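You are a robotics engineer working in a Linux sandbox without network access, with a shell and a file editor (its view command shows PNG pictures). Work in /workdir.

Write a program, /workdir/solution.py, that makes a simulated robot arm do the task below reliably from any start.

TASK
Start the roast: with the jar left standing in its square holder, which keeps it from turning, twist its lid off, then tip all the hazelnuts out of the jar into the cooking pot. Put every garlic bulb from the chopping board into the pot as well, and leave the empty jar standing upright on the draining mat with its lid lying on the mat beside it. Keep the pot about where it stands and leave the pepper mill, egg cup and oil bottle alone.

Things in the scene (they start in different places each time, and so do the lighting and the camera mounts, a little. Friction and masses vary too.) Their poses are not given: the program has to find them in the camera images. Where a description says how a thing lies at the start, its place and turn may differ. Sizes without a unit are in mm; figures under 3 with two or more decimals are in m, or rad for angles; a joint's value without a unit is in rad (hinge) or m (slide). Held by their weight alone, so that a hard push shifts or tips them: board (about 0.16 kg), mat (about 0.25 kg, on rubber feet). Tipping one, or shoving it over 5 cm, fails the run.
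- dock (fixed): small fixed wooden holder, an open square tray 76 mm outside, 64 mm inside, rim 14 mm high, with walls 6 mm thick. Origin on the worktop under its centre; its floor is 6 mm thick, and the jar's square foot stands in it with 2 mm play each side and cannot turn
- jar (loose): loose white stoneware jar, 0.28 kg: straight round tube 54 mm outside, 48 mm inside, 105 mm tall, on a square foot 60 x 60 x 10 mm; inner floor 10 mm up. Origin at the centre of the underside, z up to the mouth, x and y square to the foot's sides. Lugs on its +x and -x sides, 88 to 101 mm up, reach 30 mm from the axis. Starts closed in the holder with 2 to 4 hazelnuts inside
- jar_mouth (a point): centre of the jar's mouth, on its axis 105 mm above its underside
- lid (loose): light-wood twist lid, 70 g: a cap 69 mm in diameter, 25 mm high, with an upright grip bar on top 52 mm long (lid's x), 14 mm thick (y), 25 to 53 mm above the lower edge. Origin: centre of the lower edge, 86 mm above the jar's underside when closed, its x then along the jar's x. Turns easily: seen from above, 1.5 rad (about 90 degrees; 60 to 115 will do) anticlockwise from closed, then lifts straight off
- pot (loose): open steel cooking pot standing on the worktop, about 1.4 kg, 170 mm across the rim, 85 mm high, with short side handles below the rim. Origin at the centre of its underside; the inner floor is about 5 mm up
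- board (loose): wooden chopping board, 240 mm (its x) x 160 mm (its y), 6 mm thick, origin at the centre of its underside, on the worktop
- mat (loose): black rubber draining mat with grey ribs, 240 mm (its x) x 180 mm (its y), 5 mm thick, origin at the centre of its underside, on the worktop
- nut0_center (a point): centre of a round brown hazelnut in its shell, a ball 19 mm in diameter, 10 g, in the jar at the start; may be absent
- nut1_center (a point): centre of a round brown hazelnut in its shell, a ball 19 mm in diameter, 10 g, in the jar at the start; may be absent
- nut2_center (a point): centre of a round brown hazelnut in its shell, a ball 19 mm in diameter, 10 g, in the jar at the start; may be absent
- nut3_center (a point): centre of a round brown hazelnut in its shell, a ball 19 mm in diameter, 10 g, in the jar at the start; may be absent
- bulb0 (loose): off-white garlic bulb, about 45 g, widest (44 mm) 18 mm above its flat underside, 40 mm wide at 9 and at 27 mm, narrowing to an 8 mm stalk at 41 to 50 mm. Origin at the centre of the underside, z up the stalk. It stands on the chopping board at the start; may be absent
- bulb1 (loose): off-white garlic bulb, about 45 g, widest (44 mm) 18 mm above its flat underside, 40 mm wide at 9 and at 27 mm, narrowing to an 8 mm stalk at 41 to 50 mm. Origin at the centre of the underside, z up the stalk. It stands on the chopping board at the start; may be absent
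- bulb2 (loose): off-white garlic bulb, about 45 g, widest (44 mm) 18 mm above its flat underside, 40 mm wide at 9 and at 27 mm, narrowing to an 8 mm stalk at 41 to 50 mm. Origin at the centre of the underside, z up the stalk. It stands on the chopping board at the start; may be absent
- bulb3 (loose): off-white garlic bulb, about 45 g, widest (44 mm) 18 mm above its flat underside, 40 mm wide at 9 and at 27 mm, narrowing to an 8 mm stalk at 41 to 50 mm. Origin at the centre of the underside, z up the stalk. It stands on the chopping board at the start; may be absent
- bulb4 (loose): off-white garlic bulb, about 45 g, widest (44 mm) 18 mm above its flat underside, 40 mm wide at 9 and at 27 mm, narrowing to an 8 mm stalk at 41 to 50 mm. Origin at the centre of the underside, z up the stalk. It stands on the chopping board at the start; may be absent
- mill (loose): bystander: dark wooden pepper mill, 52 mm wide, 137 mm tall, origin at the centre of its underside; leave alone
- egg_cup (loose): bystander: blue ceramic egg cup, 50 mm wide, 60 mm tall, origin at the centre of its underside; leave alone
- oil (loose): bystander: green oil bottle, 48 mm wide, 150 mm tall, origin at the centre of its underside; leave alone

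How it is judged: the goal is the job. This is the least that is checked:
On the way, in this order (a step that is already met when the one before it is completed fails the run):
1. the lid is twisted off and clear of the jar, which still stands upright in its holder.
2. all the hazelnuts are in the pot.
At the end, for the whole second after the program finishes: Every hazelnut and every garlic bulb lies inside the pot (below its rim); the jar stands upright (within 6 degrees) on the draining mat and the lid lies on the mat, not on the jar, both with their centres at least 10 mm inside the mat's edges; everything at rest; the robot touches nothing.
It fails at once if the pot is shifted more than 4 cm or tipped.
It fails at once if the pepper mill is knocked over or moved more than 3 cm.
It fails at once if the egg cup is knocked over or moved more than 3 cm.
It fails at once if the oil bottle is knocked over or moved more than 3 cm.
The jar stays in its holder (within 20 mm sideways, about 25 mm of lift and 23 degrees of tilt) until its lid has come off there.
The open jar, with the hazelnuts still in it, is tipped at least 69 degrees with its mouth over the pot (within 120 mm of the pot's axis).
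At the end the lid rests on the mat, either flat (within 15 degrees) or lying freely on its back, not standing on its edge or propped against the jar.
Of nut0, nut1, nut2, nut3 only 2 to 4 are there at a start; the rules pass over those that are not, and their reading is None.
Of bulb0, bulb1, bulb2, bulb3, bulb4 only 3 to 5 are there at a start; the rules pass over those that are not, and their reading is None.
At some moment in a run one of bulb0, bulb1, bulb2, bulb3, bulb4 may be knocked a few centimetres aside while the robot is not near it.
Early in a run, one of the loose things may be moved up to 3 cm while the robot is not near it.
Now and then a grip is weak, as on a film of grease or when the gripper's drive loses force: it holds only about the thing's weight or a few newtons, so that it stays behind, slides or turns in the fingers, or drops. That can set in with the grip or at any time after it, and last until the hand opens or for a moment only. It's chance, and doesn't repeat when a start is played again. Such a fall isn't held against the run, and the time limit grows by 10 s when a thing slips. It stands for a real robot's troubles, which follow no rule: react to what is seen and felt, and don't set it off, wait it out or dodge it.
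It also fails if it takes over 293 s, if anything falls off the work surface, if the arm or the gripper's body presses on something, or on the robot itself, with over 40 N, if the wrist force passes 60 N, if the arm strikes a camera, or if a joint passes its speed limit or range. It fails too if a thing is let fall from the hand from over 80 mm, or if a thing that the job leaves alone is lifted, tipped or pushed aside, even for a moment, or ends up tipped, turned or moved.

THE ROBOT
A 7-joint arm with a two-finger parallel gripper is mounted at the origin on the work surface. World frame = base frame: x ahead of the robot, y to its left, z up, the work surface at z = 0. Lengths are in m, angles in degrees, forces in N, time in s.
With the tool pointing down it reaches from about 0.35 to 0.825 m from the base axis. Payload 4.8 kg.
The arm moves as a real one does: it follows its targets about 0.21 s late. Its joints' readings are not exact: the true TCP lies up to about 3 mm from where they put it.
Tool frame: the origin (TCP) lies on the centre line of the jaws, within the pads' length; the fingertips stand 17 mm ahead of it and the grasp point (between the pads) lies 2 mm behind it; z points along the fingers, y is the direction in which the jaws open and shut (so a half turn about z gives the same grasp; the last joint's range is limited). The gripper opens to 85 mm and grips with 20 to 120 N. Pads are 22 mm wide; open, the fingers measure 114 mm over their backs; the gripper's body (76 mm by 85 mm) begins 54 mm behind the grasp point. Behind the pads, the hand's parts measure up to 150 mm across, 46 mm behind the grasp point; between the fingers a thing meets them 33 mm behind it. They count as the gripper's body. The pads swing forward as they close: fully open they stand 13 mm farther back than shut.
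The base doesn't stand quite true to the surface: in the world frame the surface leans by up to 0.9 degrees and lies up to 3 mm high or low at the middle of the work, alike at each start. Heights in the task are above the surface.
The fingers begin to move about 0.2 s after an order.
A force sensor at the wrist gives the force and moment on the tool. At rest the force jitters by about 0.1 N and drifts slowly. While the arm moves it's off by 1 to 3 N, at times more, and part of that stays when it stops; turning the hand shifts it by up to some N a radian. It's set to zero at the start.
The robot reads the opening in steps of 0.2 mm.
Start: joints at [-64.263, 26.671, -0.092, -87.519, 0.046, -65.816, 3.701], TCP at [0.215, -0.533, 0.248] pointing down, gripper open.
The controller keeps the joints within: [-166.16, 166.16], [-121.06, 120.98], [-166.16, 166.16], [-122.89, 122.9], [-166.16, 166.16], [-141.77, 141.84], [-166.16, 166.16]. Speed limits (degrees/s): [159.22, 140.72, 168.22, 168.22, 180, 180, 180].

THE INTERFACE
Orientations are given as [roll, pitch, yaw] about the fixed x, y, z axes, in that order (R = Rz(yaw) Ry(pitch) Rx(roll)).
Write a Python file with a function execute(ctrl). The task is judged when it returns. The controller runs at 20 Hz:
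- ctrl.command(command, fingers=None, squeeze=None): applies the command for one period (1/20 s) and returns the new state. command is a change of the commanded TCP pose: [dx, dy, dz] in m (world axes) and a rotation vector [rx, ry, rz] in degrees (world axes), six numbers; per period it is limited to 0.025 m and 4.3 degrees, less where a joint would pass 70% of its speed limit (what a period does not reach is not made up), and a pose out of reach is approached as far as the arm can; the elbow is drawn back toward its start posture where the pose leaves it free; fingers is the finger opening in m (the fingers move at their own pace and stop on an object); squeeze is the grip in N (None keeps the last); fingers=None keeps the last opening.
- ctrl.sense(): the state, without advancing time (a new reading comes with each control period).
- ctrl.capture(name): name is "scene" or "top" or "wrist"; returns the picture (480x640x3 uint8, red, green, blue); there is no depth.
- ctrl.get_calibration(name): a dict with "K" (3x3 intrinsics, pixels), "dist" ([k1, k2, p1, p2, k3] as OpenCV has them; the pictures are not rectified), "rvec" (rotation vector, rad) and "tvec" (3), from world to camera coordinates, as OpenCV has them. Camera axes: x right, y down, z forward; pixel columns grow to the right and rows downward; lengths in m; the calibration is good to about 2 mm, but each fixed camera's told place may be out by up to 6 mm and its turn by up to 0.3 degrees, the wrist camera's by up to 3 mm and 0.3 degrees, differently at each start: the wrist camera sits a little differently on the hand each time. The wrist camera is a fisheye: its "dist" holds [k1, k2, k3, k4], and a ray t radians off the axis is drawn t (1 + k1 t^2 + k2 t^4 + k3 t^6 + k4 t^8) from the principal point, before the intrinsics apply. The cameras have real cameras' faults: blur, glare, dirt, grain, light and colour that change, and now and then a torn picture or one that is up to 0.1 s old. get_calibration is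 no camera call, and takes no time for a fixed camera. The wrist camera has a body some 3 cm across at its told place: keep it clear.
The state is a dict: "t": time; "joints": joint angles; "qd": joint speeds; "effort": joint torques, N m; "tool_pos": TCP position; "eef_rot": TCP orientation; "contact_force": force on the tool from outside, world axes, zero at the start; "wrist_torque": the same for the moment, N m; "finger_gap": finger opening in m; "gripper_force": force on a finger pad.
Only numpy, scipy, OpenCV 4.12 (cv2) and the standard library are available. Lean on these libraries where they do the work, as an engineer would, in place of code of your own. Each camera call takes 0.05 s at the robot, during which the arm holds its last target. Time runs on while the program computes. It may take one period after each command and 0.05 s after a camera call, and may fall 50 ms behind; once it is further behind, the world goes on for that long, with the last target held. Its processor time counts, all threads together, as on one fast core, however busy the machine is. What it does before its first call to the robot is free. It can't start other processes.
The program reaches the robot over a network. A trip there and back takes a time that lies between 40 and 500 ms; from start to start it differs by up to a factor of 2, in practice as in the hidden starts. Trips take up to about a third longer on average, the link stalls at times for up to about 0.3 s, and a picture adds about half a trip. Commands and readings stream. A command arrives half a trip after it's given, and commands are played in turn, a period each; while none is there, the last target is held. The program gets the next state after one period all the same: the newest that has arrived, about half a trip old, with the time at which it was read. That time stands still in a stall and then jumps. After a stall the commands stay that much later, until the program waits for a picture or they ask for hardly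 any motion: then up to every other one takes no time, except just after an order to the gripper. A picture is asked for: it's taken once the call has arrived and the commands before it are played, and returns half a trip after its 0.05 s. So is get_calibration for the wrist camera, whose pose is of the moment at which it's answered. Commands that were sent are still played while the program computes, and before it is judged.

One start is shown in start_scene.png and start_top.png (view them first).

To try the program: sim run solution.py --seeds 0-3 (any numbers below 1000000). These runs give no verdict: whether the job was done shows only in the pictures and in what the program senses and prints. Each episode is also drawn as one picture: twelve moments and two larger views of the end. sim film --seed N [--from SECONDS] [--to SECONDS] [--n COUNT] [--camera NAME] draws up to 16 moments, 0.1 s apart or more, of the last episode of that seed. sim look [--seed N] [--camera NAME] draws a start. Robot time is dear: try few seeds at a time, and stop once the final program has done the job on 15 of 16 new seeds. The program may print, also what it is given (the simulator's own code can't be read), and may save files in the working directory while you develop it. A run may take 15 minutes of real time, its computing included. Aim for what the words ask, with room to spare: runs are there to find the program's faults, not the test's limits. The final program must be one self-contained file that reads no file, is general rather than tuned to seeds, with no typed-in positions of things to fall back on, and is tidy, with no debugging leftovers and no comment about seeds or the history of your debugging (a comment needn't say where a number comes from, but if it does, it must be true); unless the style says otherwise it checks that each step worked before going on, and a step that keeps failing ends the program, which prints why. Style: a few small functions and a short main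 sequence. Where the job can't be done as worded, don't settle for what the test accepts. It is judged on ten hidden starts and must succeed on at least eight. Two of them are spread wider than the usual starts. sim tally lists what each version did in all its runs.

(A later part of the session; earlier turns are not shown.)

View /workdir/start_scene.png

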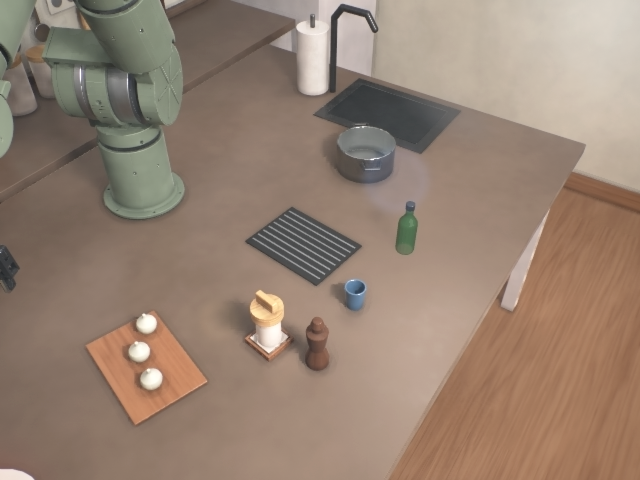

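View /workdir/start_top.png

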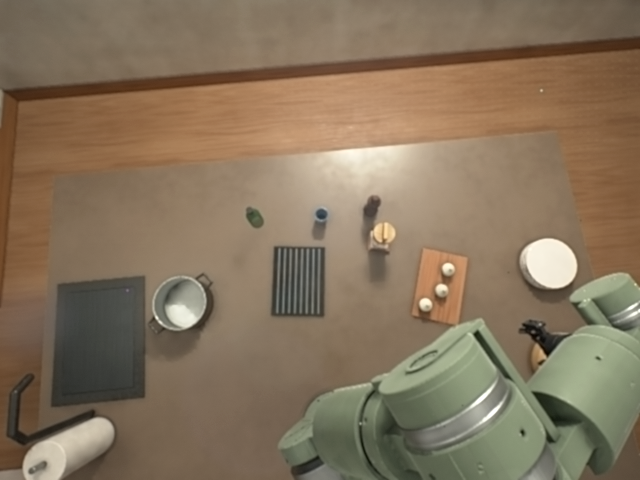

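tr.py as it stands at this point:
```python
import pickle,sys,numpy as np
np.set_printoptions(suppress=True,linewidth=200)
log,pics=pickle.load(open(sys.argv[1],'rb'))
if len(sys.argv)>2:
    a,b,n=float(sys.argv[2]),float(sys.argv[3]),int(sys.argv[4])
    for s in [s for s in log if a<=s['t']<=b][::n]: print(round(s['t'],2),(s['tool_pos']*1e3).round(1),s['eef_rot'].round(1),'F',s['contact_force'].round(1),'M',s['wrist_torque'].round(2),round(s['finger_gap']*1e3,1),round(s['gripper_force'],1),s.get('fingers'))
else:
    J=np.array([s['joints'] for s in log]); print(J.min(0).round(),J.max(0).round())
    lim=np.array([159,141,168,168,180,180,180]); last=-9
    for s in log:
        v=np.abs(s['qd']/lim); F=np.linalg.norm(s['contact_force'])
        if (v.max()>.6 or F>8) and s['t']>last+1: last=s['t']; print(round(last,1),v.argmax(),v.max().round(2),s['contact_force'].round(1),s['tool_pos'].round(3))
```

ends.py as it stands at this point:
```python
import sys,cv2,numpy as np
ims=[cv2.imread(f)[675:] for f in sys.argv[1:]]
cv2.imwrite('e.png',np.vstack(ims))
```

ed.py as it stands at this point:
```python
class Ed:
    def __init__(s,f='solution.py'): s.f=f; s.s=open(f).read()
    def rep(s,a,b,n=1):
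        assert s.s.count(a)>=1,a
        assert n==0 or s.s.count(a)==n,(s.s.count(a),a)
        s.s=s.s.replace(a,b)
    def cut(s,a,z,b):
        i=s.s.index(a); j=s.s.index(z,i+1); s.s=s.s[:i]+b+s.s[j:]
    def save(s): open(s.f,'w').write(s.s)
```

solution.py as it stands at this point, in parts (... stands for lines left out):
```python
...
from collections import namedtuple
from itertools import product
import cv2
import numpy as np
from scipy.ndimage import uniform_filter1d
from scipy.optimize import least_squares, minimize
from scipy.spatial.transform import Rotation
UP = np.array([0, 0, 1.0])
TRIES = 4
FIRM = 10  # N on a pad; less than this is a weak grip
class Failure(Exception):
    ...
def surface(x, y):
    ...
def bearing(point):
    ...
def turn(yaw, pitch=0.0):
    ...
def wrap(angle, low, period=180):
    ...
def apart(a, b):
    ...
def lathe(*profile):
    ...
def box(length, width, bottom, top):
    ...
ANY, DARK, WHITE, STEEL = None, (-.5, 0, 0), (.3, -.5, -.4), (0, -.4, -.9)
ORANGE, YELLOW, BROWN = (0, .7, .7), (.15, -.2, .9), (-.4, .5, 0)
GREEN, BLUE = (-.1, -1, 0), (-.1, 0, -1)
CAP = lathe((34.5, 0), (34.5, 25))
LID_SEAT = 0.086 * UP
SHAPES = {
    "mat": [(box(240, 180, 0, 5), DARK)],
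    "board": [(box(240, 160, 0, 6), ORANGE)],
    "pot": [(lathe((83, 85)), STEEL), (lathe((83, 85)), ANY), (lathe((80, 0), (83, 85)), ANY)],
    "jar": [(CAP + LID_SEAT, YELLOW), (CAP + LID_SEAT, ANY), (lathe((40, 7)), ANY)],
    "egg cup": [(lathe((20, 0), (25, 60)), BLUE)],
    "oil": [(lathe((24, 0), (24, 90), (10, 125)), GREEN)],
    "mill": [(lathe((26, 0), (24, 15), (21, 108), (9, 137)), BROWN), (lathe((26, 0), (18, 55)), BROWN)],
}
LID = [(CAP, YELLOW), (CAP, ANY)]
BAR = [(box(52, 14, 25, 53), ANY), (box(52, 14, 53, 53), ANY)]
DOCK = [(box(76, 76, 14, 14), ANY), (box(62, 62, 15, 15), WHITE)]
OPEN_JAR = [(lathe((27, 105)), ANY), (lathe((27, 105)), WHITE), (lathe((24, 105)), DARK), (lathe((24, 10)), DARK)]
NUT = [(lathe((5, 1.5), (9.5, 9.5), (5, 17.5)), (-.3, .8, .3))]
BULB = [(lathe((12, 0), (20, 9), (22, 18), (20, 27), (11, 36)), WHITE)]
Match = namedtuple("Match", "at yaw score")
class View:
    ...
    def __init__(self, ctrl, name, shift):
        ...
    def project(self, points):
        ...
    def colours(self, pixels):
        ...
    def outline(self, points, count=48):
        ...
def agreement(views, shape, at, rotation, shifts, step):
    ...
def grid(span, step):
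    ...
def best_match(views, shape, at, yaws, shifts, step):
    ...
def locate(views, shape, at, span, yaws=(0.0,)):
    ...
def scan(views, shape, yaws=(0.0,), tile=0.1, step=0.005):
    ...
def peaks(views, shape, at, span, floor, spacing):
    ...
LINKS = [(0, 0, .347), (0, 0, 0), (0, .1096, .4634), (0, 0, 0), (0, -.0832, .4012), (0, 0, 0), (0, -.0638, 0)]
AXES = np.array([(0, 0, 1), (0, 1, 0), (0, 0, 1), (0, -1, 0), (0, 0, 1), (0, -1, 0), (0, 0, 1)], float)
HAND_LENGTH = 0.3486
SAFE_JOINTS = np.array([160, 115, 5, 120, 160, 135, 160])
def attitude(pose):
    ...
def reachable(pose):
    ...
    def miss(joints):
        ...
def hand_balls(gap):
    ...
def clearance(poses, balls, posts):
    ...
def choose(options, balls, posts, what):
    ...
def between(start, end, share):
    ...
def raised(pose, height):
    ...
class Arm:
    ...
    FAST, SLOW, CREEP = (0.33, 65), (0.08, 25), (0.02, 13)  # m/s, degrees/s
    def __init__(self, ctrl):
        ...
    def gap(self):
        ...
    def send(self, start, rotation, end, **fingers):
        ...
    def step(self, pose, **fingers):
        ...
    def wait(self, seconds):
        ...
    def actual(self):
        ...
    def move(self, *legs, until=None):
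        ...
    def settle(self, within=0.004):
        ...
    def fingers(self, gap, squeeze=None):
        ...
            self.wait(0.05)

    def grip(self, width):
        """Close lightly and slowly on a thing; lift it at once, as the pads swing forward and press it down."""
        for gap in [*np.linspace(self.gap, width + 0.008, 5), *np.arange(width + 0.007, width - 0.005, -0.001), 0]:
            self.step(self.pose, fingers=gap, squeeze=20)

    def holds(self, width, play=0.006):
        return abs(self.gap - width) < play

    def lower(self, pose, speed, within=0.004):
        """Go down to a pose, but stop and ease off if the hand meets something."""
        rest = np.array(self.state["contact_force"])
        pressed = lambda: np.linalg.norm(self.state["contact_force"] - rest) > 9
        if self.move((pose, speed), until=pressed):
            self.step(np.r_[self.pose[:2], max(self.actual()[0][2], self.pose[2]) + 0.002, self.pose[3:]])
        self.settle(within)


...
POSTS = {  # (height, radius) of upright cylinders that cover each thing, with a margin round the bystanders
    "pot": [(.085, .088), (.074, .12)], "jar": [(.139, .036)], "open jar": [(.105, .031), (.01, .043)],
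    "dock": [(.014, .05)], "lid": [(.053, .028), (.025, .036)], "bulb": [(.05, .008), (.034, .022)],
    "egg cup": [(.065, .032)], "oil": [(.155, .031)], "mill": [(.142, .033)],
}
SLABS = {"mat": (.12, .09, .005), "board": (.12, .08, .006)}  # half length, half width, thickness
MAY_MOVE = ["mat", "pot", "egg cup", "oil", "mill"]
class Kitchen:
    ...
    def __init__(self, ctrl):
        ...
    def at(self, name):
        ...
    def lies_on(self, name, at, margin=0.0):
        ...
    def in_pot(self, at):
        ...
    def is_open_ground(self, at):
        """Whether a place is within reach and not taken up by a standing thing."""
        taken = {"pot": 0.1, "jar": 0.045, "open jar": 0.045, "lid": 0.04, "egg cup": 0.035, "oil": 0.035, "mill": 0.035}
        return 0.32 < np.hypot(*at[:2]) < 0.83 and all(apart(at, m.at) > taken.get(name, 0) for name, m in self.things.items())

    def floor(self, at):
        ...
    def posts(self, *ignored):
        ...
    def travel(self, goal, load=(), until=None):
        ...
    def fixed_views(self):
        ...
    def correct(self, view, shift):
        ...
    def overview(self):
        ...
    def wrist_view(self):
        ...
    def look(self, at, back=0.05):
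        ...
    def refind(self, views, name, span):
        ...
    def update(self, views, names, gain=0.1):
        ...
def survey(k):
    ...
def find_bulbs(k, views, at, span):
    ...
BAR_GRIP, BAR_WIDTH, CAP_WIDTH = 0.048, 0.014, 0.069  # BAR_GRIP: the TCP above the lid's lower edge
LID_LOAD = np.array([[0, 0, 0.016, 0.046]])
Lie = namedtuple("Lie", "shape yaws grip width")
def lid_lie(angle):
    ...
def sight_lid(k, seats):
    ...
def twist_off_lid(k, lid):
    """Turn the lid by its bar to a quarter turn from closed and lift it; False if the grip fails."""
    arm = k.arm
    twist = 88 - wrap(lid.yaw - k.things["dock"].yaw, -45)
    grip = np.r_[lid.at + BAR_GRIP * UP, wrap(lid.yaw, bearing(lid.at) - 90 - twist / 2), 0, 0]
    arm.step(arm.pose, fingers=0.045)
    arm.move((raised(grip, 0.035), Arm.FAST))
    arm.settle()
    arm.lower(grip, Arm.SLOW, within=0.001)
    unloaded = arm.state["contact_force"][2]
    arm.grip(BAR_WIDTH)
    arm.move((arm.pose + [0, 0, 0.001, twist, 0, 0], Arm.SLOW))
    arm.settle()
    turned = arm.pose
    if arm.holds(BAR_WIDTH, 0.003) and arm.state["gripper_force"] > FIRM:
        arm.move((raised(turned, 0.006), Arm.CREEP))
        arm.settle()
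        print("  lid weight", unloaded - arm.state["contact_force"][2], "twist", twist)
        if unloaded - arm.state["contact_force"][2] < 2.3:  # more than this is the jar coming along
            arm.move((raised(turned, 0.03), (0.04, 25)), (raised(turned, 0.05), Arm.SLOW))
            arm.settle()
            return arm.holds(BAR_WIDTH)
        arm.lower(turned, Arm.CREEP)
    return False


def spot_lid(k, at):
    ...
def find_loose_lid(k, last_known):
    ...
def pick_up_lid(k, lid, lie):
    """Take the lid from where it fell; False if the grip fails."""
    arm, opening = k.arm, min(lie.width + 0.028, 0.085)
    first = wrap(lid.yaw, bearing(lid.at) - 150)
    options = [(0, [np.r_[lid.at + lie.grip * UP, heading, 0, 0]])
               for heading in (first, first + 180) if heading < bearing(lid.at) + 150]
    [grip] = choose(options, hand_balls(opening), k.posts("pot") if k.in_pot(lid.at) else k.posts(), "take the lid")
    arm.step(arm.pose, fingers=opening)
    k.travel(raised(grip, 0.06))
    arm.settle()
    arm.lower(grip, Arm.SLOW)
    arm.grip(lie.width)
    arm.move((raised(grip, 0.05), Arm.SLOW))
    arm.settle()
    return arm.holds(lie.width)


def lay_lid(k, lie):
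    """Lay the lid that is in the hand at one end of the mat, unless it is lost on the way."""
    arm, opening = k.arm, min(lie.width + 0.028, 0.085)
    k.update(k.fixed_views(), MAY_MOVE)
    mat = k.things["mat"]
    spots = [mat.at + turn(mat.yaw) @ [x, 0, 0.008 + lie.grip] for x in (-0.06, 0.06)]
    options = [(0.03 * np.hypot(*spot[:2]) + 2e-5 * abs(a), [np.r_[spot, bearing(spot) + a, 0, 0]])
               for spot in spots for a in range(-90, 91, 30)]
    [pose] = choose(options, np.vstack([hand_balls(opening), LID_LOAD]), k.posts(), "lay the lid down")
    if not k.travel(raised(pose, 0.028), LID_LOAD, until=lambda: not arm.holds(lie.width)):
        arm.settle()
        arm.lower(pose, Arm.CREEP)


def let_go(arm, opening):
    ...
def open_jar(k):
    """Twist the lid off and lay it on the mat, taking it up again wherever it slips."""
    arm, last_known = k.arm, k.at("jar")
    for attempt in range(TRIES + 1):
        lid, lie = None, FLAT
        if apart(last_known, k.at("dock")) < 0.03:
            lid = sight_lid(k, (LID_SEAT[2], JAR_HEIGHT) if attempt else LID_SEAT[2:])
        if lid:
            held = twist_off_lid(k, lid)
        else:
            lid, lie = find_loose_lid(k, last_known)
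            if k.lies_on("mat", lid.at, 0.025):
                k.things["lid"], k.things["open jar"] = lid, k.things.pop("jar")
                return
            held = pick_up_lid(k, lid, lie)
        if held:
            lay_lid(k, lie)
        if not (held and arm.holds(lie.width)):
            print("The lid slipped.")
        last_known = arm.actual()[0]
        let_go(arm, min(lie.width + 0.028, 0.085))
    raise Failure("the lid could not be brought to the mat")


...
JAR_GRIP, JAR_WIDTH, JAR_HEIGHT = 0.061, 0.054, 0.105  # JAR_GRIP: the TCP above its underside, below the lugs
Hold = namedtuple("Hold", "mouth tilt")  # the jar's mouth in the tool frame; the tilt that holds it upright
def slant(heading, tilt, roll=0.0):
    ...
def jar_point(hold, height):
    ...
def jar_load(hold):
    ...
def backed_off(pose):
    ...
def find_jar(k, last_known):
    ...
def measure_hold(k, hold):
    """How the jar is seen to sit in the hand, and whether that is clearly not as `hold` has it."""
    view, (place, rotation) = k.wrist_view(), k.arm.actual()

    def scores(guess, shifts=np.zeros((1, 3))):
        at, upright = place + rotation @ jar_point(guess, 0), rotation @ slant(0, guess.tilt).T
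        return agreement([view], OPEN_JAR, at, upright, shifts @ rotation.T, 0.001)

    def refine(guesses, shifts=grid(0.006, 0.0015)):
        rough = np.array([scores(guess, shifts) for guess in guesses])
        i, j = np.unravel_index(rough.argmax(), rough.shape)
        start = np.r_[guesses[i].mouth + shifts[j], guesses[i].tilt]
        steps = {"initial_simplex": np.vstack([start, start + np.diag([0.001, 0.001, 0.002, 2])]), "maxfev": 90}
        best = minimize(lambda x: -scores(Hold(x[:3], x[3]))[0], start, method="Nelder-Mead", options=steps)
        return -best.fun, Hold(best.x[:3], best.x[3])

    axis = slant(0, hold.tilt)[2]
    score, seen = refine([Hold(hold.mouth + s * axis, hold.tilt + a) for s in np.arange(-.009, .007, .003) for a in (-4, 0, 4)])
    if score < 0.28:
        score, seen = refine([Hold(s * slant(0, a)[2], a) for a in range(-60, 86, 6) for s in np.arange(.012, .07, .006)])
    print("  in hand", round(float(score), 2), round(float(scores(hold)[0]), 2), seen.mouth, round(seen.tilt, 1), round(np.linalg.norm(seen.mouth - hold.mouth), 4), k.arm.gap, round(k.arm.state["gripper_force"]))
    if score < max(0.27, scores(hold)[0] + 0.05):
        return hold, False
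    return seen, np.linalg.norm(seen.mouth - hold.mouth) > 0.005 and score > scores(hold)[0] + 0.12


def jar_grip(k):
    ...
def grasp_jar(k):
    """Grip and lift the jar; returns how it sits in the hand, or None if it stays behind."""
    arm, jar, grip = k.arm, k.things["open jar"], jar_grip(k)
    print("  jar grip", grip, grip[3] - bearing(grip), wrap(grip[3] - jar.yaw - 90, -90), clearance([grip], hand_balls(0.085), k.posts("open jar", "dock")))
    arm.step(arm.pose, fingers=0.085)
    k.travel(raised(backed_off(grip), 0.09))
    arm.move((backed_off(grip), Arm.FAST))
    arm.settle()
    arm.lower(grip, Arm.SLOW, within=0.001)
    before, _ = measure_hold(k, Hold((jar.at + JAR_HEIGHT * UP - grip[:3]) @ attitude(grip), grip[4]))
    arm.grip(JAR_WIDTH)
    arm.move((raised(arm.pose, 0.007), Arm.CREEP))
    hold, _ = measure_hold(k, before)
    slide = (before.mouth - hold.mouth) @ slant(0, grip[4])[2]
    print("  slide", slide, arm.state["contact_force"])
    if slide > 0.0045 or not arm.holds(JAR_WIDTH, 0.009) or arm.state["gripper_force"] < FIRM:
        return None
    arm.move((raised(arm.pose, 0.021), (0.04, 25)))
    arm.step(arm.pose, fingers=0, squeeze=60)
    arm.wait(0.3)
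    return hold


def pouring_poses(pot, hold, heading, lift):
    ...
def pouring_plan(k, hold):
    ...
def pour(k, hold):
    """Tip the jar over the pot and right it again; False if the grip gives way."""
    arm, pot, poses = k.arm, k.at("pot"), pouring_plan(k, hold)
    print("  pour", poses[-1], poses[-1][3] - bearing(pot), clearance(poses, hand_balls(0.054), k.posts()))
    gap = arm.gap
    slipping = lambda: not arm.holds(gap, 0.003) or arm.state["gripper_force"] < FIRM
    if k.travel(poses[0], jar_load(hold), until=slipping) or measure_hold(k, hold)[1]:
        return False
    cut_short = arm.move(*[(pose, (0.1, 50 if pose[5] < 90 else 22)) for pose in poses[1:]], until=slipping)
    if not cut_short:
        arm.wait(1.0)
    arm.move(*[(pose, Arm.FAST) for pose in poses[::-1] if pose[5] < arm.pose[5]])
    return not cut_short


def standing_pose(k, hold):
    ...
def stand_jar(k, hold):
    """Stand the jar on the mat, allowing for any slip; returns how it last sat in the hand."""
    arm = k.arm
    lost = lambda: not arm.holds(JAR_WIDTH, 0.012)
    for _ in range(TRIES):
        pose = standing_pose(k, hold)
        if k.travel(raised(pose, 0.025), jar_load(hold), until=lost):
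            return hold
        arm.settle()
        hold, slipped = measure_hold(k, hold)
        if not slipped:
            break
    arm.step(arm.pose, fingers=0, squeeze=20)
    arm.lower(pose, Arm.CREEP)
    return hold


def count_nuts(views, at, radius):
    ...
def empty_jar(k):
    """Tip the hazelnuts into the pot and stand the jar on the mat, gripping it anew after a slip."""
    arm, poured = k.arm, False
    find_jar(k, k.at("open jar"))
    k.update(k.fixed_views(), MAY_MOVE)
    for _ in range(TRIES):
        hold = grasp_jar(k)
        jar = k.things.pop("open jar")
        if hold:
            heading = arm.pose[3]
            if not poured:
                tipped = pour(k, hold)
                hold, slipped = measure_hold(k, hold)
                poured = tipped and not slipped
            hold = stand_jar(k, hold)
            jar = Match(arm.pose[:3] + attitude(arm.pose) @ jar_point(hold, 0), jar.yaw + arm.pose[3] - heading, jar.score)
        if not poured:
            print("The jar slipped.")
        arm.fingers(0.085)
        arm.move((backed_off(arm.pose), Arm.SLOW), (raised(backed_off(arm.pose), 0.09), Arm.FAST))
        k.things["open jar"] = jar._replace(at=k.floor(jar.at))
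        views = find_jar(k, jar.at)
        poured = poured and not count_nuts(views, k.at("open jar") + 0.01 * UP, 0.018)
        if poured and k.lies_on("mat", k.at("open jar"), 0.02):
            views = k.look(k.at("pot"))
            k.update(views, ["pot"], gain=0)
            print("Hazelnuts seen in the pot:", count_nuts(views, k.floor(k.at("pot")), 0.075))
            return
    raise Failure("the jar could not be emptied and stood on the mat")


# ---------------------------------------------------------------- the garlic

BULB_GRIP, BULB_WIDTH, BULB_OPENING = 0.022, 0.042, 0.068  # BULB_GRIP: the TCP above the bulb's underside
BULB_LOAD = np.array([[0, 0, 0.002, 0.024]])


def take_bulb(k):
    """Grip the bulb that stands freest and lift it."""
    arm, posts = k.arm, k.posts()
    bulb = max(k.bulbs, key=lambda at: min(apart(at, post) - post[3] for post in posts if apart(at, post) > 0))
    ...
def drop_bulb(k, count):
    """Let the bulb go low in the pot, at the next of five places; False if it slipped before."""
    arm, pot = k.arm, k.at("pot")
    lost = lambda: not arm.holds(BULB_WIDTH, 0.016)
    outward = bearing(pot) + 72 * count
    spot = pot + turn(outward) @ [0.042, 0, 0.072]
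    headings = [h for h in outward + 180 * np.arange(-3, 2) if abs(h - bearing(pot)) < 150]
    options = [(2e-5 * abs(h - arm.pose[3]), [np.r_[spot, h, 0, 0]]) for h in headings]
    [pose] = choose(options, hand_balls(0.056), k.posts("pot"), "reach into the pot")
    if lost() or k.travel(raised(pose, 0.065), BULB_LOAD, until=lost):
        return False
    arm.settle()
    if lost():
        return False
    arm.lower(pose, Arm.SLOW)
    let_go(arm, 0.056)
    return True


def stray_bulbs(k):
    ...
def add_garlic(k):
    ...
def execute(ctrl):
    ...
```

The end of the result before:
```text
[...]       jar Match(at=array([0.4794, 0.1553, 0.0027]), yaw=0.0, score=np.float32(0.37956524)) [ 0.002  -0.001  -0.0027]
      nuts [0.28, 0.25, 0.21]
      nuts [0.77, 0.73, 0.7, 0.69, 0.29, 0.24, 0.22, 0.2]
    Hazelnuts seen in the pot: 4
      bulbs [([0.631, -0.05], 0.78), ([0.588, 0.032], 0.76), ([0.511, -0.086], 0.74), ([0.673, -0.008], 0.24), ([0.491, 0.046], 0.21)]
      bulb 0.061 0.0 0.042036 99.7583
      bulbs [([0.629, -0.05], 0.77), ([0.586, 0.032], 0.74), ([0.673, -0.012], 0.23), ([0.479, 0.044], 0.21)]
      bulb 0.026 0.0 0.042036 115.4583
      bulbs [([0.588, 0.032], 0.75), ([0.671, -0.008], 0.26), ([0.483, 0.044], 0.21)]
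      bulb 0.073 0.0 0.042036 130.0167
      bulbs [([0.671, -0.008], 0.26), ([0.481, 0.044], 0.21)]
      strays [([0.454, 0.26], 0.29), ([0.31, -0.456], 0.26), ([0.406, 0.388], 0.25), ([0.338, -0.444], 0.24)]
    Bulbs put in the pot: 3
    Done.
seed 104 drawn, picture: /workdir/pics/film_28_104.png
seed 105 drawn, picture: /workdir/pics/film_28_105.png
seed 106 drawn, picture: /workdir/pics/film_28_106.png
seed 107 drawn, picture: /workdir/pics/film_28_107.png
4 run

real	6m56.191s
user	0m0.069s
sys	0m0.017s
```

```bash
cd /workdir; for f in d/r17992222586*; do echo $f; python3 tr.py $f; done; cat > ends.py <<'E'
import sys,cv2,numpy as np
ims=[cv2.resize(cv2.imread(f)[675:,600:][90:330,60:520],None,fx=1.7,fy=1.7,interpolation=cv2.INTER_CUBIC) for f in sys.argv[1:]]
for im,f in zip(ims,sys.argv[1:]): cv2.putText(im,f.split('_')[-1][:-4],(5,30),0,1,(0,255,255),2)
if len(ims)%2: ims.append(0*ims[0])
cv2.imwrite('e.png',np.vstack([np.hstack(ims[i:i+2]) for i in range(0,len(ims),2)]))
E
python3 ends.py pics/film_28_*; sim film --seed 107 --from 57 --to 72 --n 12
```

View /workdir/e.png

```text
d/r1799222258619.pkl
[ -71.    8.  -26. -120.  -11.  -87. -142.] [ 57.  64.  43. -54.  46. -29.  94.]
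20.4 2 0.0 [-0.4  2.1  8.2] [ 0.45  -0.122  0.131]
51.6 0 0.0 [-4.2 -2.3 11.6] [ 0.449 -0.124  0.065]
100.4 2 0.0 [0.2 0.8 9.4] [0.392 0.237 0.026]
112.6 6 0.0 [-2.7  0.7 16.1] [0.469 0.168 0.026]
130.0 4 0.0 [-3.9  1.  14.7] [0.545 0.252 0.027]
143.0 1 0.0 [0.  1.5 8.8] [0.508 0.225 0.027]
d/r1799222258621.pkl
[ -71.   16.  -22. -111.   -7.  -90. -134.] [ 44.  62.  42. -60.  46. -33.  93.]
19.4 6 0.01 [-2.5  0.8 11.1] [ 0.504 -0.203  0.131]
51.1 6 0.0 [-2.1 -3.8  7.7] [ 0.504 -0.204  0.065]
55.3 0 0.18 [ 0.3 -0.7 -8.6] [0.503 0.031 0.201]
98.8 4 0.0 [-3.9  0.5 16. ] [0.57  0.089 0.027]
114.2 2 0.0 [-4.6 -1.2 14.2] [0.495 0.066 0.026]
129.7 4 0.0 [-4.1  0.2 17.5] [0.493 0.123 0.026]
d/r1799222258622.pkl
[ -76.   14.  -27. -121.   -9.  -84. -139.] [ 57.  57.  46. -64.  56. -29.  99.]
23.0 2 0.0 [-0.7  1.   8.9] [0.409 0.339 0.133]
51.8 0 0.0 [ 2.1  0.1 14.1] [0.409 0.337 0.067]
98.5 2 0.0 [ 1.2  4.3 10.5] [ 0.51  -0.087  0.025]
114.4 2 0.0 [-1.1  2.7 13.6] [ 0.629 -0.051  0.026]
128.9 3 0.0 [-0.2  1.1  9.6] [0.588 0.031 0.026]
d/r1799222258684.pkl
[ -93.   14.  -26. -115.  -10.  -84. -140.] [ 57.  53.  43. -73.  66. -33. 100.]
54.6 5 0.0 [-0.6 -6.4  8. ] [0.42  0.374 0.067]
58.4 0 0.18 [-0.3 -4.6 -7.1] [0.424 0.272 0.185]
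76.5 3 0.12 [-2.7 -4.8 -6.3] [ 0.46  -0.378  0.184]
77.9 1 0.11 [ 0.7 -5.1 -6.2] [ 0.545 -0.059  0.108]
106.1 4 0.0 [-3.7 -0.2 14.3] [0.646 0.207 0.027]
123.5 4 0.0 [-3.4  0.3 16.2] [0.471 0.208 0.027]
140.6 2 0.0 [-1.1 -0.6 10.3] [0.561 0.239 0.026]
158.2 2 0.0 [-1.2 -0.6  9.9] [0.513 0.147 0.026]
175.8 2 0.0 [-2.1 -0.  11.4] [0.538 0.187 0.026]
picture: /workdir/pics/part_0_107.png
```

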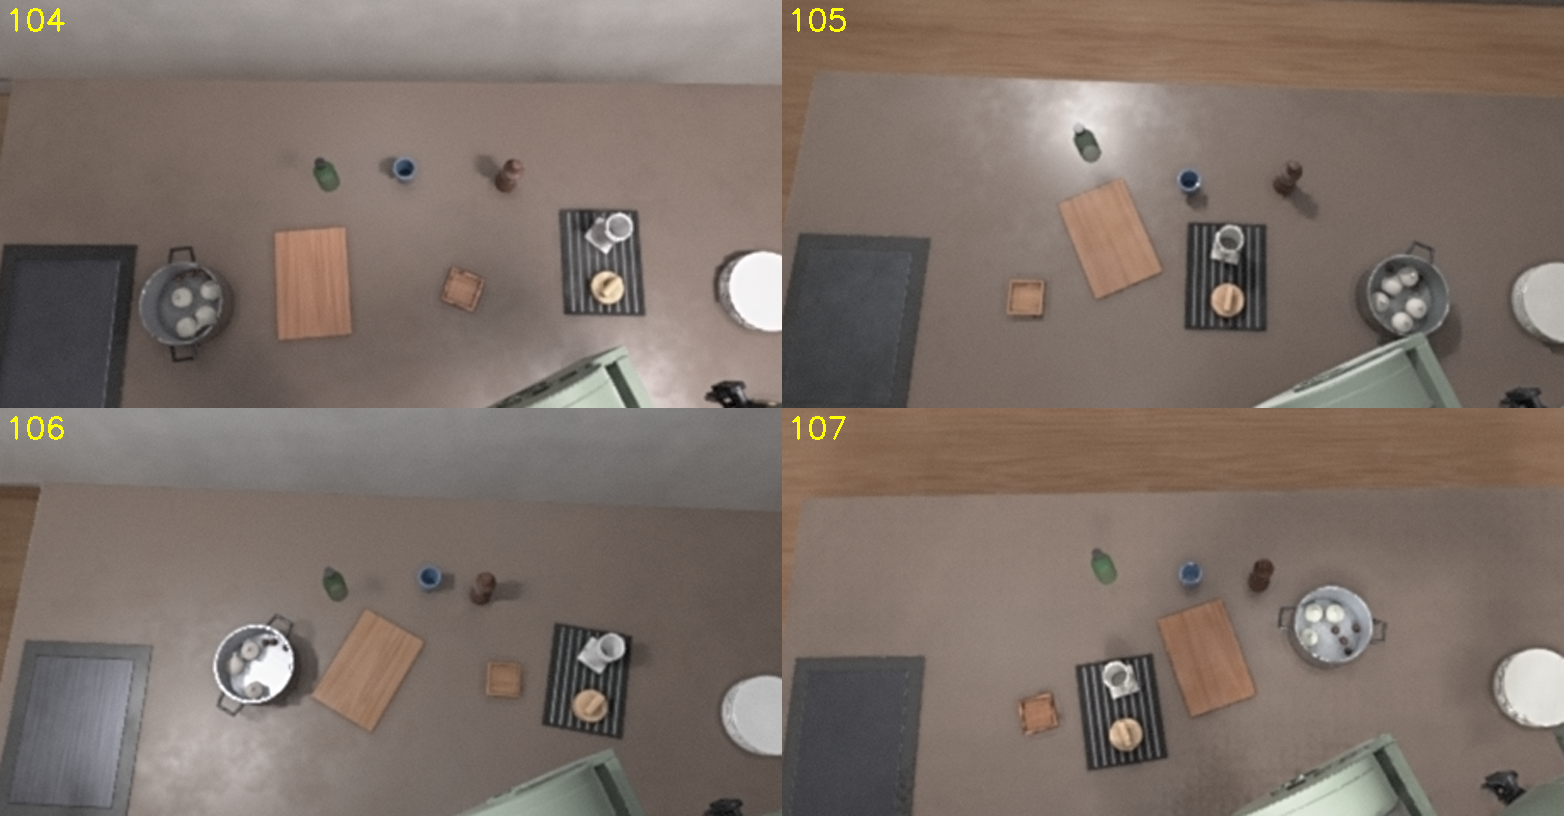

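```bash
cd /workdir; cat > edit5.py <<'E'
from ed import Ed
e=Ed()
e.cut('    def holds(self','    def lower(','''    def is_empty(self):
        return self.gap < 0.004

    def holds_firmly(self, width, play):
        return abs(self.gap - width) < play and self.state["gripper_force"] > FIRM

''')
e.rep('if arm.holds(BAR_WIDTH, 0.003) and arm.state["gripper_force"] > FIRM:','if arm.holds_firmly(BAR_WIDTH, 0.003):')
e.rep('return arm.holds(BAR_WIDTH)','return not arm.is_empty()')
e.rep('return arm.holds(lie.width)','return not arm.is_empty()')
e.rep('until=lambda: not arm.holds(lie.width)','until=arm.is_empty')
e.rep('if not (held and arm.holds(lie.width)):','if not held or arm.is_empty():')
e.rep('or not arm.holds(JAR_WIDTH, 0.009) or arm.state["gripper_force"] < FIRM:','or not arm.holds_firmly(JAR_WIDTH, 0.009):')
e.rep('lambda: not arm.holds(gap, 0.003) or arm.state["gripper_force"] < FIRM','lambda: not arm.holds_firmly(gap, 0.003)')
e.rep('''    lost = lambda: not arm.holds(JAR_WIDTH, 0.012)
    for _ in range(TRIES):
        pose = standing_pose(k, hold)
        if k.travel(raised(pose, 0.025), jar_load(hold), until=lost):''','''    for _ in range(TRIES):
        pose = standing_pose(k, hold)
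        if k.travel(raised(pose, 0.025), jar_load(hold), until=arm.is_empty):''')
e.rep('''    lost = lambda: not arm.holds(BULB_WIDTH, 0.016)
''','')
e.rep('if lost() or k.travel(raised(pose, 0.065), BULB_LOAD, until=lost):','if k.travel(raised(pose, 0.065), BULB_LOAD, until=arm.is_empty):')
e.rep('    if lost():','    if arm.is_empty():')
e.rep('BULB_LOAD = np.array([[0, 0, 0.002, 0.024]])','BULB_LOAD = np.array([[0, 0, 0.01, 0.026]])')
e.rep('''taken = {"pot": 0.1, "jar": 0.045,''','''taken = {"pot": 0.1, "dock": 0.03, "jar": 0.045,''')
e.rep('''    if score < max(0.27, scores(hold)[0] + 0.05):''','''    if score < max(0.27, scores(hold)[0] + 0.03):''')
e.save()
E
python3 edit5.py; cat > inj.txt <<'E'

import sys as _sys
def _stack():
    f=_sys._getframe(); n=[]
    while f: n.append(f.f_code.co_name); f=f.f_back
    return n
_step=Arm.step; _st={'n':{}, 'busy':0}
def _inj(self,pose,**k):
    S=_stack()
    if _st['busy']:
        _st['busy']-=1
        if _st['busy']==0 and 'fingers' not in k: k=dict(k,fingers=0)
    for i,(fn,sub,cond,gap,dur) in enumerate(FAULTS):
        if fn in S and sub in S and _st['n'].get(i,0)>=0:
            _st['n'][i]=_st['n'].get(i,0)+1
            if cond(_st['n'][i],pose):
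                _st['n'][i]=-1; _st['busy']=dur; k=dict(k,fingers=gap); print('INJECT',fn,self.state['t'],pose)
    _step(self,pose,**k)
Arm.step=_inj
E
mk(){ (cat solution.py; echo "FAULTS=$2"; cat inj.txt wrap.txt) > inj$1.py; sim run inj$1.py --seeds $3 > outi$1.txt 2>&1 & }
mk A '[("lay_lid","travel",lambda n,p:n>28,.03,6),("drop_bulb","travel",lambda n,p:n>14,.055,6)]' 105
mk B '[("pour","travel",lambda n,p:n>15,.0555,8),("take_bulb","move",lambda n,p:False,.05,6)]' 106
mk C '[("pour","move",lambda n,p:p[5]>85,.0545,5)]' 107
mk D '[("lay_lid","travel",lambda n,p:n>12,.03,6),("stand_jar","lower",lambda n,p:n>1,.07,10)]' 104
wait; cat outi?.txt | grep -v "found\|update" | cut -c1-220
```

```text
seed 105: ran (57.36 s, 3.95 s of it while the program computed)
  peaks (forces smoothed over 0.04 s; joint_speed as a share of its limit): {'wrist_N': 4.67, 'joint_speed': 0.35}
  printed:
    REC /workdir/d/r1799222720263.pkl
      bulbs [([0.515, 0.157], 0.79), ([0.585, 0.177], 0.76), ([0.565, 0.249], 0.75), ([0.649, 0.215], 0.75), ([0.471, 0.219], 0.72)]
      lid fits Match(at=array([0.4165, 0.375 , 0.0844]), yaw=0.0, score=np.float32(0.48912287)) Match(at=array([0.4225, 0.377 , 0.0844]), yaw=0.0, score=np.float32(0.48857528)) [0.003 0.001 0.   ]
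      bar Match(at=array([0.42  , 0.3755, 0.0844]), yaw=np.float64(-0.33333333333333337), score=np.float32(0.5046663)) Match(at=array([ 0.4175,  0.3765, -0.0017]), yaw=np.float64(0.0), score=np.float32(0.36680064)) 41.87
      lid weight 0.9811724100741868 twist 88.33333333333334
    INJECT lay_lid 35.4 [ 0.4381  0.0748  0.2309 21.0347  0.      0.    ]
    The lid slipped.
      spot lid Match(at=array([ 0.4307, -0.0971,  0.0015]), yaw=np.float64(173.33333333333334), score=np.float32(0.31791726)) 0.033587572106361
      spot lid Match(at=array([0.5085, 0.2045, 0.004 ]), yaw=np.float64(198.33333333333334), score=np.float32(0.28986195)) 0.033587572106361
      spot lid Match(at=array([0.598 , 0.178 , 0.0043]), yaw=np.float64(315.0), score=np.float32(0.31653637)) 0.033587572106361
      spot lid Match(at=array([ 0.453 , -0.478 ,  0.0001]), yaw=np.float64(186.66666666666666), score=np.float32(0.21568352)) 0.033587572106361
seed 105 drawn, picture: /workdir/pics/film_31_105.png
1 run
seed 106: ran (173.87 s, 5.78 s of it while the program computed)
  peaks (forces smoothed over 0.04 s; joint_speed as a share of its limit): {'wrist_N': 28.7, 'joint_speed': 0.38}
  printed:
    REC /workdir/d/r1799222720263.pkl
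      bulbs [([0.491, 0.068], 0.71), ([0.567, 0.092], 0.69), ([0.423, 0.098], 0.69), ([0.539, 0.202], 0.24), ([0.503, 0.2], 0.22), ([0.589, 0.18], 0.21)]
      lid fits Match(at=array([ 0.5045, -0.2005,  0.0824]), yaw=0.0, score=np.float32(0.5834931)) Match(at=array([ 0.5035, -0.2055,  0.0824]), yaw=0.0, score=np.float32(0.59206176)) [-0.0005 -0.0025  0.    ]
      bar Match(at=array([ 0.504 , -0.201 ,  0.0824]), yaw=np.float64(-2.3333333333333335), score=np.float32(0.4983468)) Match(at=array([ 0.5035, -0.206 , -0.0036]), yaw=np.float64(-2.666666666666667), score=np.float32(0
      lid weight 0.7693283860062619 twist 87.66666666666666
      spot lid Match(at=array([ 0.4525, -0.3975,  0.0004]), yaw=0.0, score=np.float32(0.80412734)) 0.048
      jar Match(at=array([ 0.5065, -0.205 ,  0.0024]), yaw=0.0, score=np.float32(0.46615237)) [ 0.0025 -0.002   0.006 ]
      jar grip [ 0.5039 -0.2045  0.0647 88.0615 50.      0.    ] 110.15166878142045 0.7281861989601879 0.08124030463795338
      in hand 0.53 0.07 [ 0.0364  0.     -0.0262] 49.5 0.0027 0.085002 0
      in hand 0.55 0.54 [ 0.0367 -0.     -0.0271] 49.4 0.001 0.052266 21
      slide 0.0 [-0.244  -1.8098 -4.1989]
      pour [  0.4516   0.3791   0.1655 123.7687  66.5403 160.    ] 90.0 0.02683612967049551
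    INJECT pour 53.9167 [ 0.5042 -0.1393  0.1977 92.3897 49.4597  0.    ]
      in hand 0.39 0.16 [ 0.0276 -0.0001 -0.0203] 50.1 0.0105 0.05208 60
      in hand 0.4 0.38 [ 0.0277 -0.0001 -0.0208] 49.2 0.0004 0.05208 60
    The jar slipped.
      jar Match(at=array([ 0.5799, -0.4038,  0.0009]), yaw=0.0, score=np.float32(0.55182165)) [ 0.008   0.0055 -0.0102]
      jar grip [ 0.579  -0.4051  0.0633 55.1511 50.      0.    ] 90.12422207138735 1.4683411431016395 0.032738262324137304
      in hand 0.52 0.09 [ 0.0371 -0.0027 -0.0258] 49.4 0.0043 0.085002 0
      in hand 0.51 0.31 [ 0.0372  0.0001 -0.026 ] 49.7 0.0028 0.052266 23
      slide -0.00023300135507279873 [-0.8508 -1.5924 -4.4204]
      pour [  0.4513   0.3791   0.1661 123.7687  66.3102 160.    ] 90.0 0.027503247695755826
      in hand 0.48 0.48 [ 0.0369  0.0002 -0.0255] 49.6 0.0006 0.051522 69
      in hand 0.52 0.51 [ 0.037   0.0003 -0.0259] 49.1 0.0003 0.051522 70
      in hand 0.51 0.5 [ 0.0369  0.     -0.0258] 49.1 0.0004 0.051522 70
      jar Match(at=array([ 0.5724, -0.4133,  0.0009]), yaw=0.0, score=np.float32(0.4390694)) [ 0.0005 -0.004  -0.0027]
      nuts [0.25, 0.25, 0.23, 0.2]
      nuts [0.72, 0.69, 0.65, 0.65, 0.29, 0.25, 0.24, 0.23]
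    Hazelnuts seen in the pot: 4
      bulbs [([0.571, 0.09], 0.72), ([0.495, 0.068], 0.71), ([0.493, 0.122], 0.66)]
      bulb 0.028 0.0 0.042036 128.1
      bulbs [([0.495, 0.068], 0.72), ([0.493, 0.122], 0.7), ([0.545, 0.202], 0.2)]
      bulb 0.026 0.0 0.042036 144.025
      bulbs [([0.493, 0.124], 0.72), ([0.545, 0.204], 0.2)]
      bulb 0.033 0.0 0.042036 159.6583
      bulbs [([0.545, 0.204], 0.21)]
      strays [([0.722, -0.108], 0.29), ([0.534, 0.204], 0.26), ([0.602, -0.452], 0.25), ([0.59, -0.468], 0.24)]
    Bulbs put in the pot: 3
    Done.
seed 106 drawn, picture: /workdir/pics/film_29_106.png
1 run
seed 107: ran (214.74 s, 5.7 s of it while the program computed)
  peaks (forces smoothed over 0.04 s; joint_speed as a share of its limit): {'wrist_N': 18.11, 'joint_speed': 0.49}
  printed:
    REC /workdir/d/r1799222720263.pkl
      bulbs [([0.513, -0.092], 0.82), ([0.567, -0.01], 0.81), ([0.633, -0.056], 0.79), ([0.459, 0.044], 0.23), ([0.511, 0.052], 0.21), ([0.643, -0.13], 0.21), ([0.671, 0.022], 0.2)]
      lid fits Match(at=array([0.407 , 0.3395, 0.0841]), yaw=0.0, score=np.float32(0.59710467)) Match(at=array([0.41  , 0.3385, 0.0841]), yaw=0.0, score=np.float32(0.61681795)) [ 0.0015 -0.0005  0.    ]
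      bar Match(at=array([0.4085, 0.339 , 0.0841]), yaw=np.float64(12.666666666666666), score=np.float32(0.40418407)) Match(at=array([ 0.4095,  0.338 , -0.0019]), yaw=np.float64(15.999999999999998), score=np.float32(0.35
      lid weight 0.6387420594516621 twist 91.33333333333333
      spot lid Match(at=array([0.3621, 0.1398, 0.0021]), yaw=0.0, score=np.float32(0.7776048)) 0.048
      jar Match(at=array([0.41  , 0.3405, 0.0041]), yaw=0.0, score=np.float32(0.5210874)) [0.0015 0.0015 0.006 ]
      jar grip [  0.4089   0.3375   0.0664 104.6881  50.       0.    ] 65.15005347916622 -1.3118947648320045 0.09191623834356434
      in hand 0.51 0.01 [ 0.0358  0.0007 -0.0239] 49.4 0.0033 0.085002 0
      in hand 0.51 0.47 [ 0.0357 -0.0002 -0.0236] 49.3 0.001 0.052266 22
      slide 0.00029323861919335655 [-1.6724  3.7953 -3.3398]
      pour [  0.6052  -0.2615   0.1638  61.2949  66.7044 160.    ] 90.0 0.027190240302336927
      in hand 0.43 0.17 [ 0.0311  0.0004 -0.019 ] 50.4 0.0065 0.051522 69
      in hand 0.42 0.15 [ 0.0309  0.0003 -0.0189] 50.2 0.0067 0.051522 69
      in hand 0.47 0.46 [ 0.0311  0.0003 -0.0197] 50.1 0.0008 0.051522 69
    The jar slipped.
      jar Match(at=array([0.4799, 0.1518, 0.0027]), yaw=0.0, score=np.float32(0.45256257)) [ 0.0025 -0.0045 -0.0027]
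      jar grip [  0.4804   0.1503   0.065  107.5514  50.       0.    ] 90.17439304791345 -1.887240981135335 0.03453043638549652
      in hand 0.52 0.11 [ 0.0357 -0.0007 -0.0253] 49.5 0.0024 0.085002 0
      in hand 0.49 0.48 [ 0.0355 -0.0004 -0.0255] 49.7 0.0005 0.052266 21
      slide 0.0 [-0.6347  1.5433 -3.0319]
      pour [  0.6055  -0.2599   0.1629  61.2949  66.516  160.    ] 90.0 0.026287944419454413
      in hand 0.44 0.39 [ 0.0354 -0.0002 -0.024 ] 49.5 0.0015 0.051522 69
    INJECT pour 92.75 [ 0.5611 -0.2643  0.1708 61.2949 64.0061 85.2632]
      in hand 0.37 0.09 [ 0.032  -0.001  -0.0285] 45.3 0.0049 0.052266 64
      in hand 0.43 0.36 [ 0.0312 -0.0006 -0.0282] 41.8 0.001 0.052266 64
    The jar slipped.
      jar Match(at=array([0.4809, 0.1621, 0.0027]), yaw=0.0, score=np.float32(0.5040523)) [ 0.005   0.     -0.0021]
      jar grip [  0.4814   0.1606   0.065  108.6255  50.       0.    ] 90.17296329010796 -1.3884428597803833 0.03633287997224664
      in hand 0.49 0.35 [ 0.0347 -0.0013 -0.0269] 49.3 0.0018 0.085002 0
      in hand 0.48 0.39 [ 0.0349 -0.     -0.0267] 49.3 0.0014 0.05301 21
      slide 2.413477552968749e-05 [-0.5875  1.2108 -3.3932]
      pour [  0.6069  -0.2595   0.162   61.2949  66.7487 160.    ] 90.0 0.02577504445097627
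      in hand 0.42 0.39 [ 0.0346  0.0004 -0.0254] 49.5 0.0013 0.051893999999999996 67
      in hand 0.43 0.41 [ 0.0343  0.0006 -0.027 ] 48.9 0.001 0.051893999999999996 63
      in hand 0.48 0.43 [ 0.034   0.0002 -0.0267] 48.5 0.001 0.051893999999999996 63
      jar Match(at=array([0.4794, 0.1551, 0.0027]), yaw=0.0, score=np.float32(0.3995709)) [ 0.002 -0.002 -0.002]
      nuts [0.26, 0.25, 0.2]
      nuts [0.76, 0.72, 0.68, 0.67, 0.29, 0.23]
    Hazelnuts seen in the pot: 4
      bulbs [([0.631, -0.05], 0.77), ([0.588, 0.032], 0.76), ([0.511, -0.086], 0.74), ([0.673, -0.01], 0.24), ([0.491, 0.046], 0.22)]
      bulb 0.061 0.0 0.042036 166.35
      bulbs [([0.629, -0.05], 0.77), ([0.586, 0.032], 0.74), ([0.673, -0.012], 0.23), ([0.487, 0.046], 0.21)]
      bulb 0.026 0.0 0.042036 182.1417
      bulbs [([0.588, 0.032], 0.73), ([0.673, -0.01], 0.26), ([0.489, 0.046], 0.21)]
      bulb 0.073 0.0 0.042036 196.8917
      bulbs [([0.673, -0.01], 0.25), ([0.489, 0.046], 0.22)]
      strays [([0.454, 0.26], 0.31), ([0.31, -0.456], 0.27), ([0.602, -0.42], 0.25), ([0.338, -0.444], 0.25)]
    Bulbs put in the pot: 3
    Done.
seed 107 drawn, picture: /workdir/pics/film_30_107.png
1 run
seed 104: ran (165.72 s, 5.03 s of it while the program computed)
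  peaks (forces smoothed over 0.04 s; joint_speed as a share of its limit): {'wrist_N': 27.68, 'joint_speed': 0.45}
  printed:
    REC /workdir/d/r1799222720263.pkl
      bulbs [([0.468, 0.17], 0.79), ([0.54, 0.25], 0.78), ([0.466, 0.242], 0.78), ([0.392, 0.238], 0.77)]
      lid fits Match(at=array([ 0.4505, -0.118 ,  0.0825]), yaw=0.0, score=np.float32(0.6484958)) Match(at=array([ 0.449 , -0.126 ,  0.0825]), yaw=0.0, score=np.float32(0.57312226)) [-0.0008 -0.004   0.    ]
      bar Match(at=array([ 0.4492, -0.1225,  0.0825]), yaw=np.float64(-21.333333333333332), score=np.float32(0.47432715)) Match(at=array([ 0.4482, -0.1245, -0.0035]), yaw=np.float64(-20.666666666666664), score=np.float32
      lid weight 1.122239178685382 twist 88.66666666666667
    INJECT lay_lid 30.7333 [ 0.4507 -0.1669  0.2295 51.4737  0.      0.    ]
    The lid slipped.
      spot lid Match(at=array([ 0.4941, -0.311 , -0.004 ]), yaw=np.float64(185.0), score=np.float32(0.20254442)) 0.033587572106361
      spot lid Match(at=array([ 0.519 , -0.3865,  0.0008]), yaw=0.0, score=np.float32(0.75690913)) 0.048
      jar Match(at=array([ 0.4522, -0.122 ,  0.0025]), yaw=0.0, score=np.float32(0.57720435)) [0.0025 0.     0.006 ]
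      jar grip [ 0.4492 -0.1234  0.0648 69.8231 50.      0.    ] 85.1877088504513 0.48972876512641506 0.15229400414719707
      in hand 0.5 0.05 [ 0.0373 -0.0012 -0.0256] 49.5 0.0039 0.085002 0
      in hand 0.5 0.46 [ 0.0379 -0.0015 -0.0254] 49.4 0.0007 0.052266 22
      slide -0.00028031617820771775 [-0.7163  0.4158 -3.0631]
      pour [  0.3533   0.49     0.1668 138.1564  66.5786 160.    ] 90.0 0.02661645394383665
      in hand 0.4 0.39 [ 0.0374 -0.0012 -0.0247] 49.4 0.0009 0.051522 69
      in hand 0.42 0.41 [ 0.0374 -0.0012 -0.025 ] 49.3 0.0006 0.051522 70
      in hand 0.47 0.43 [ 0.0373 -0.0009 -0.0251] 48.7 0.0008 0.051522 70
    INJECT stand_jar 84.4083 [ 0.4537 -0.4708  0.0881 44.41   49.4214  0.    ]
      jar Match(at=array([ 0.4578, -0.4735,  0.0001]), yaw=0.0, score=np.float32(0.4503974)) [ 0.     -0.008  -0.0217]
      nuts [0.31, 0.29, 0.27]
      nuts [0.66, 0.52, 0.47, 0.46]
    Hazelnuts seen in the pot: 4
      bulbs [([0.546, 0.252], 0.71), ([0.51, 0.226], 0.68), ([0.394, 0.24], 0.67), ([0.47, 0.17], 0.65), ([0.604, 0.238], 0.22)]
      bulb 0.03 0.0 0.042036 105.7667
      bulbs [([0.546, 0.25], 0.71), ([0.51, 0.224], 0.66), ([0.47, 0.17], 0.65), ([0.602, 0.234], 0.22)]
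      bulb 0.03 0.0 0.042036 117.6167
      bulbs [([0.51, 0.226], 0.68), ([0.546, 0.252], 0.68), ([0.604, 0.24], 0.22)]
      bulb 0.023 0.0 0.042036 134.625
      bulbs [([0.546, 0.252], 0.72), ([0.602, 0.242], 0.22)]
      bulb 0.061 0.0 0.042036 147.75
      bulbs [([0.604, 0.238], 0.22)]
      strays [([0.694, 0.044], 0.24), ([0.658, 0.264], 0.24), ([0.31, -0.46], 0.21), ([0.666, 0.248], 0.21)]
    Bulbs put in the pot: 4
    Done.
seed 104 drawn, picture: /workdir/pics/film_32_104.png
1 run
```

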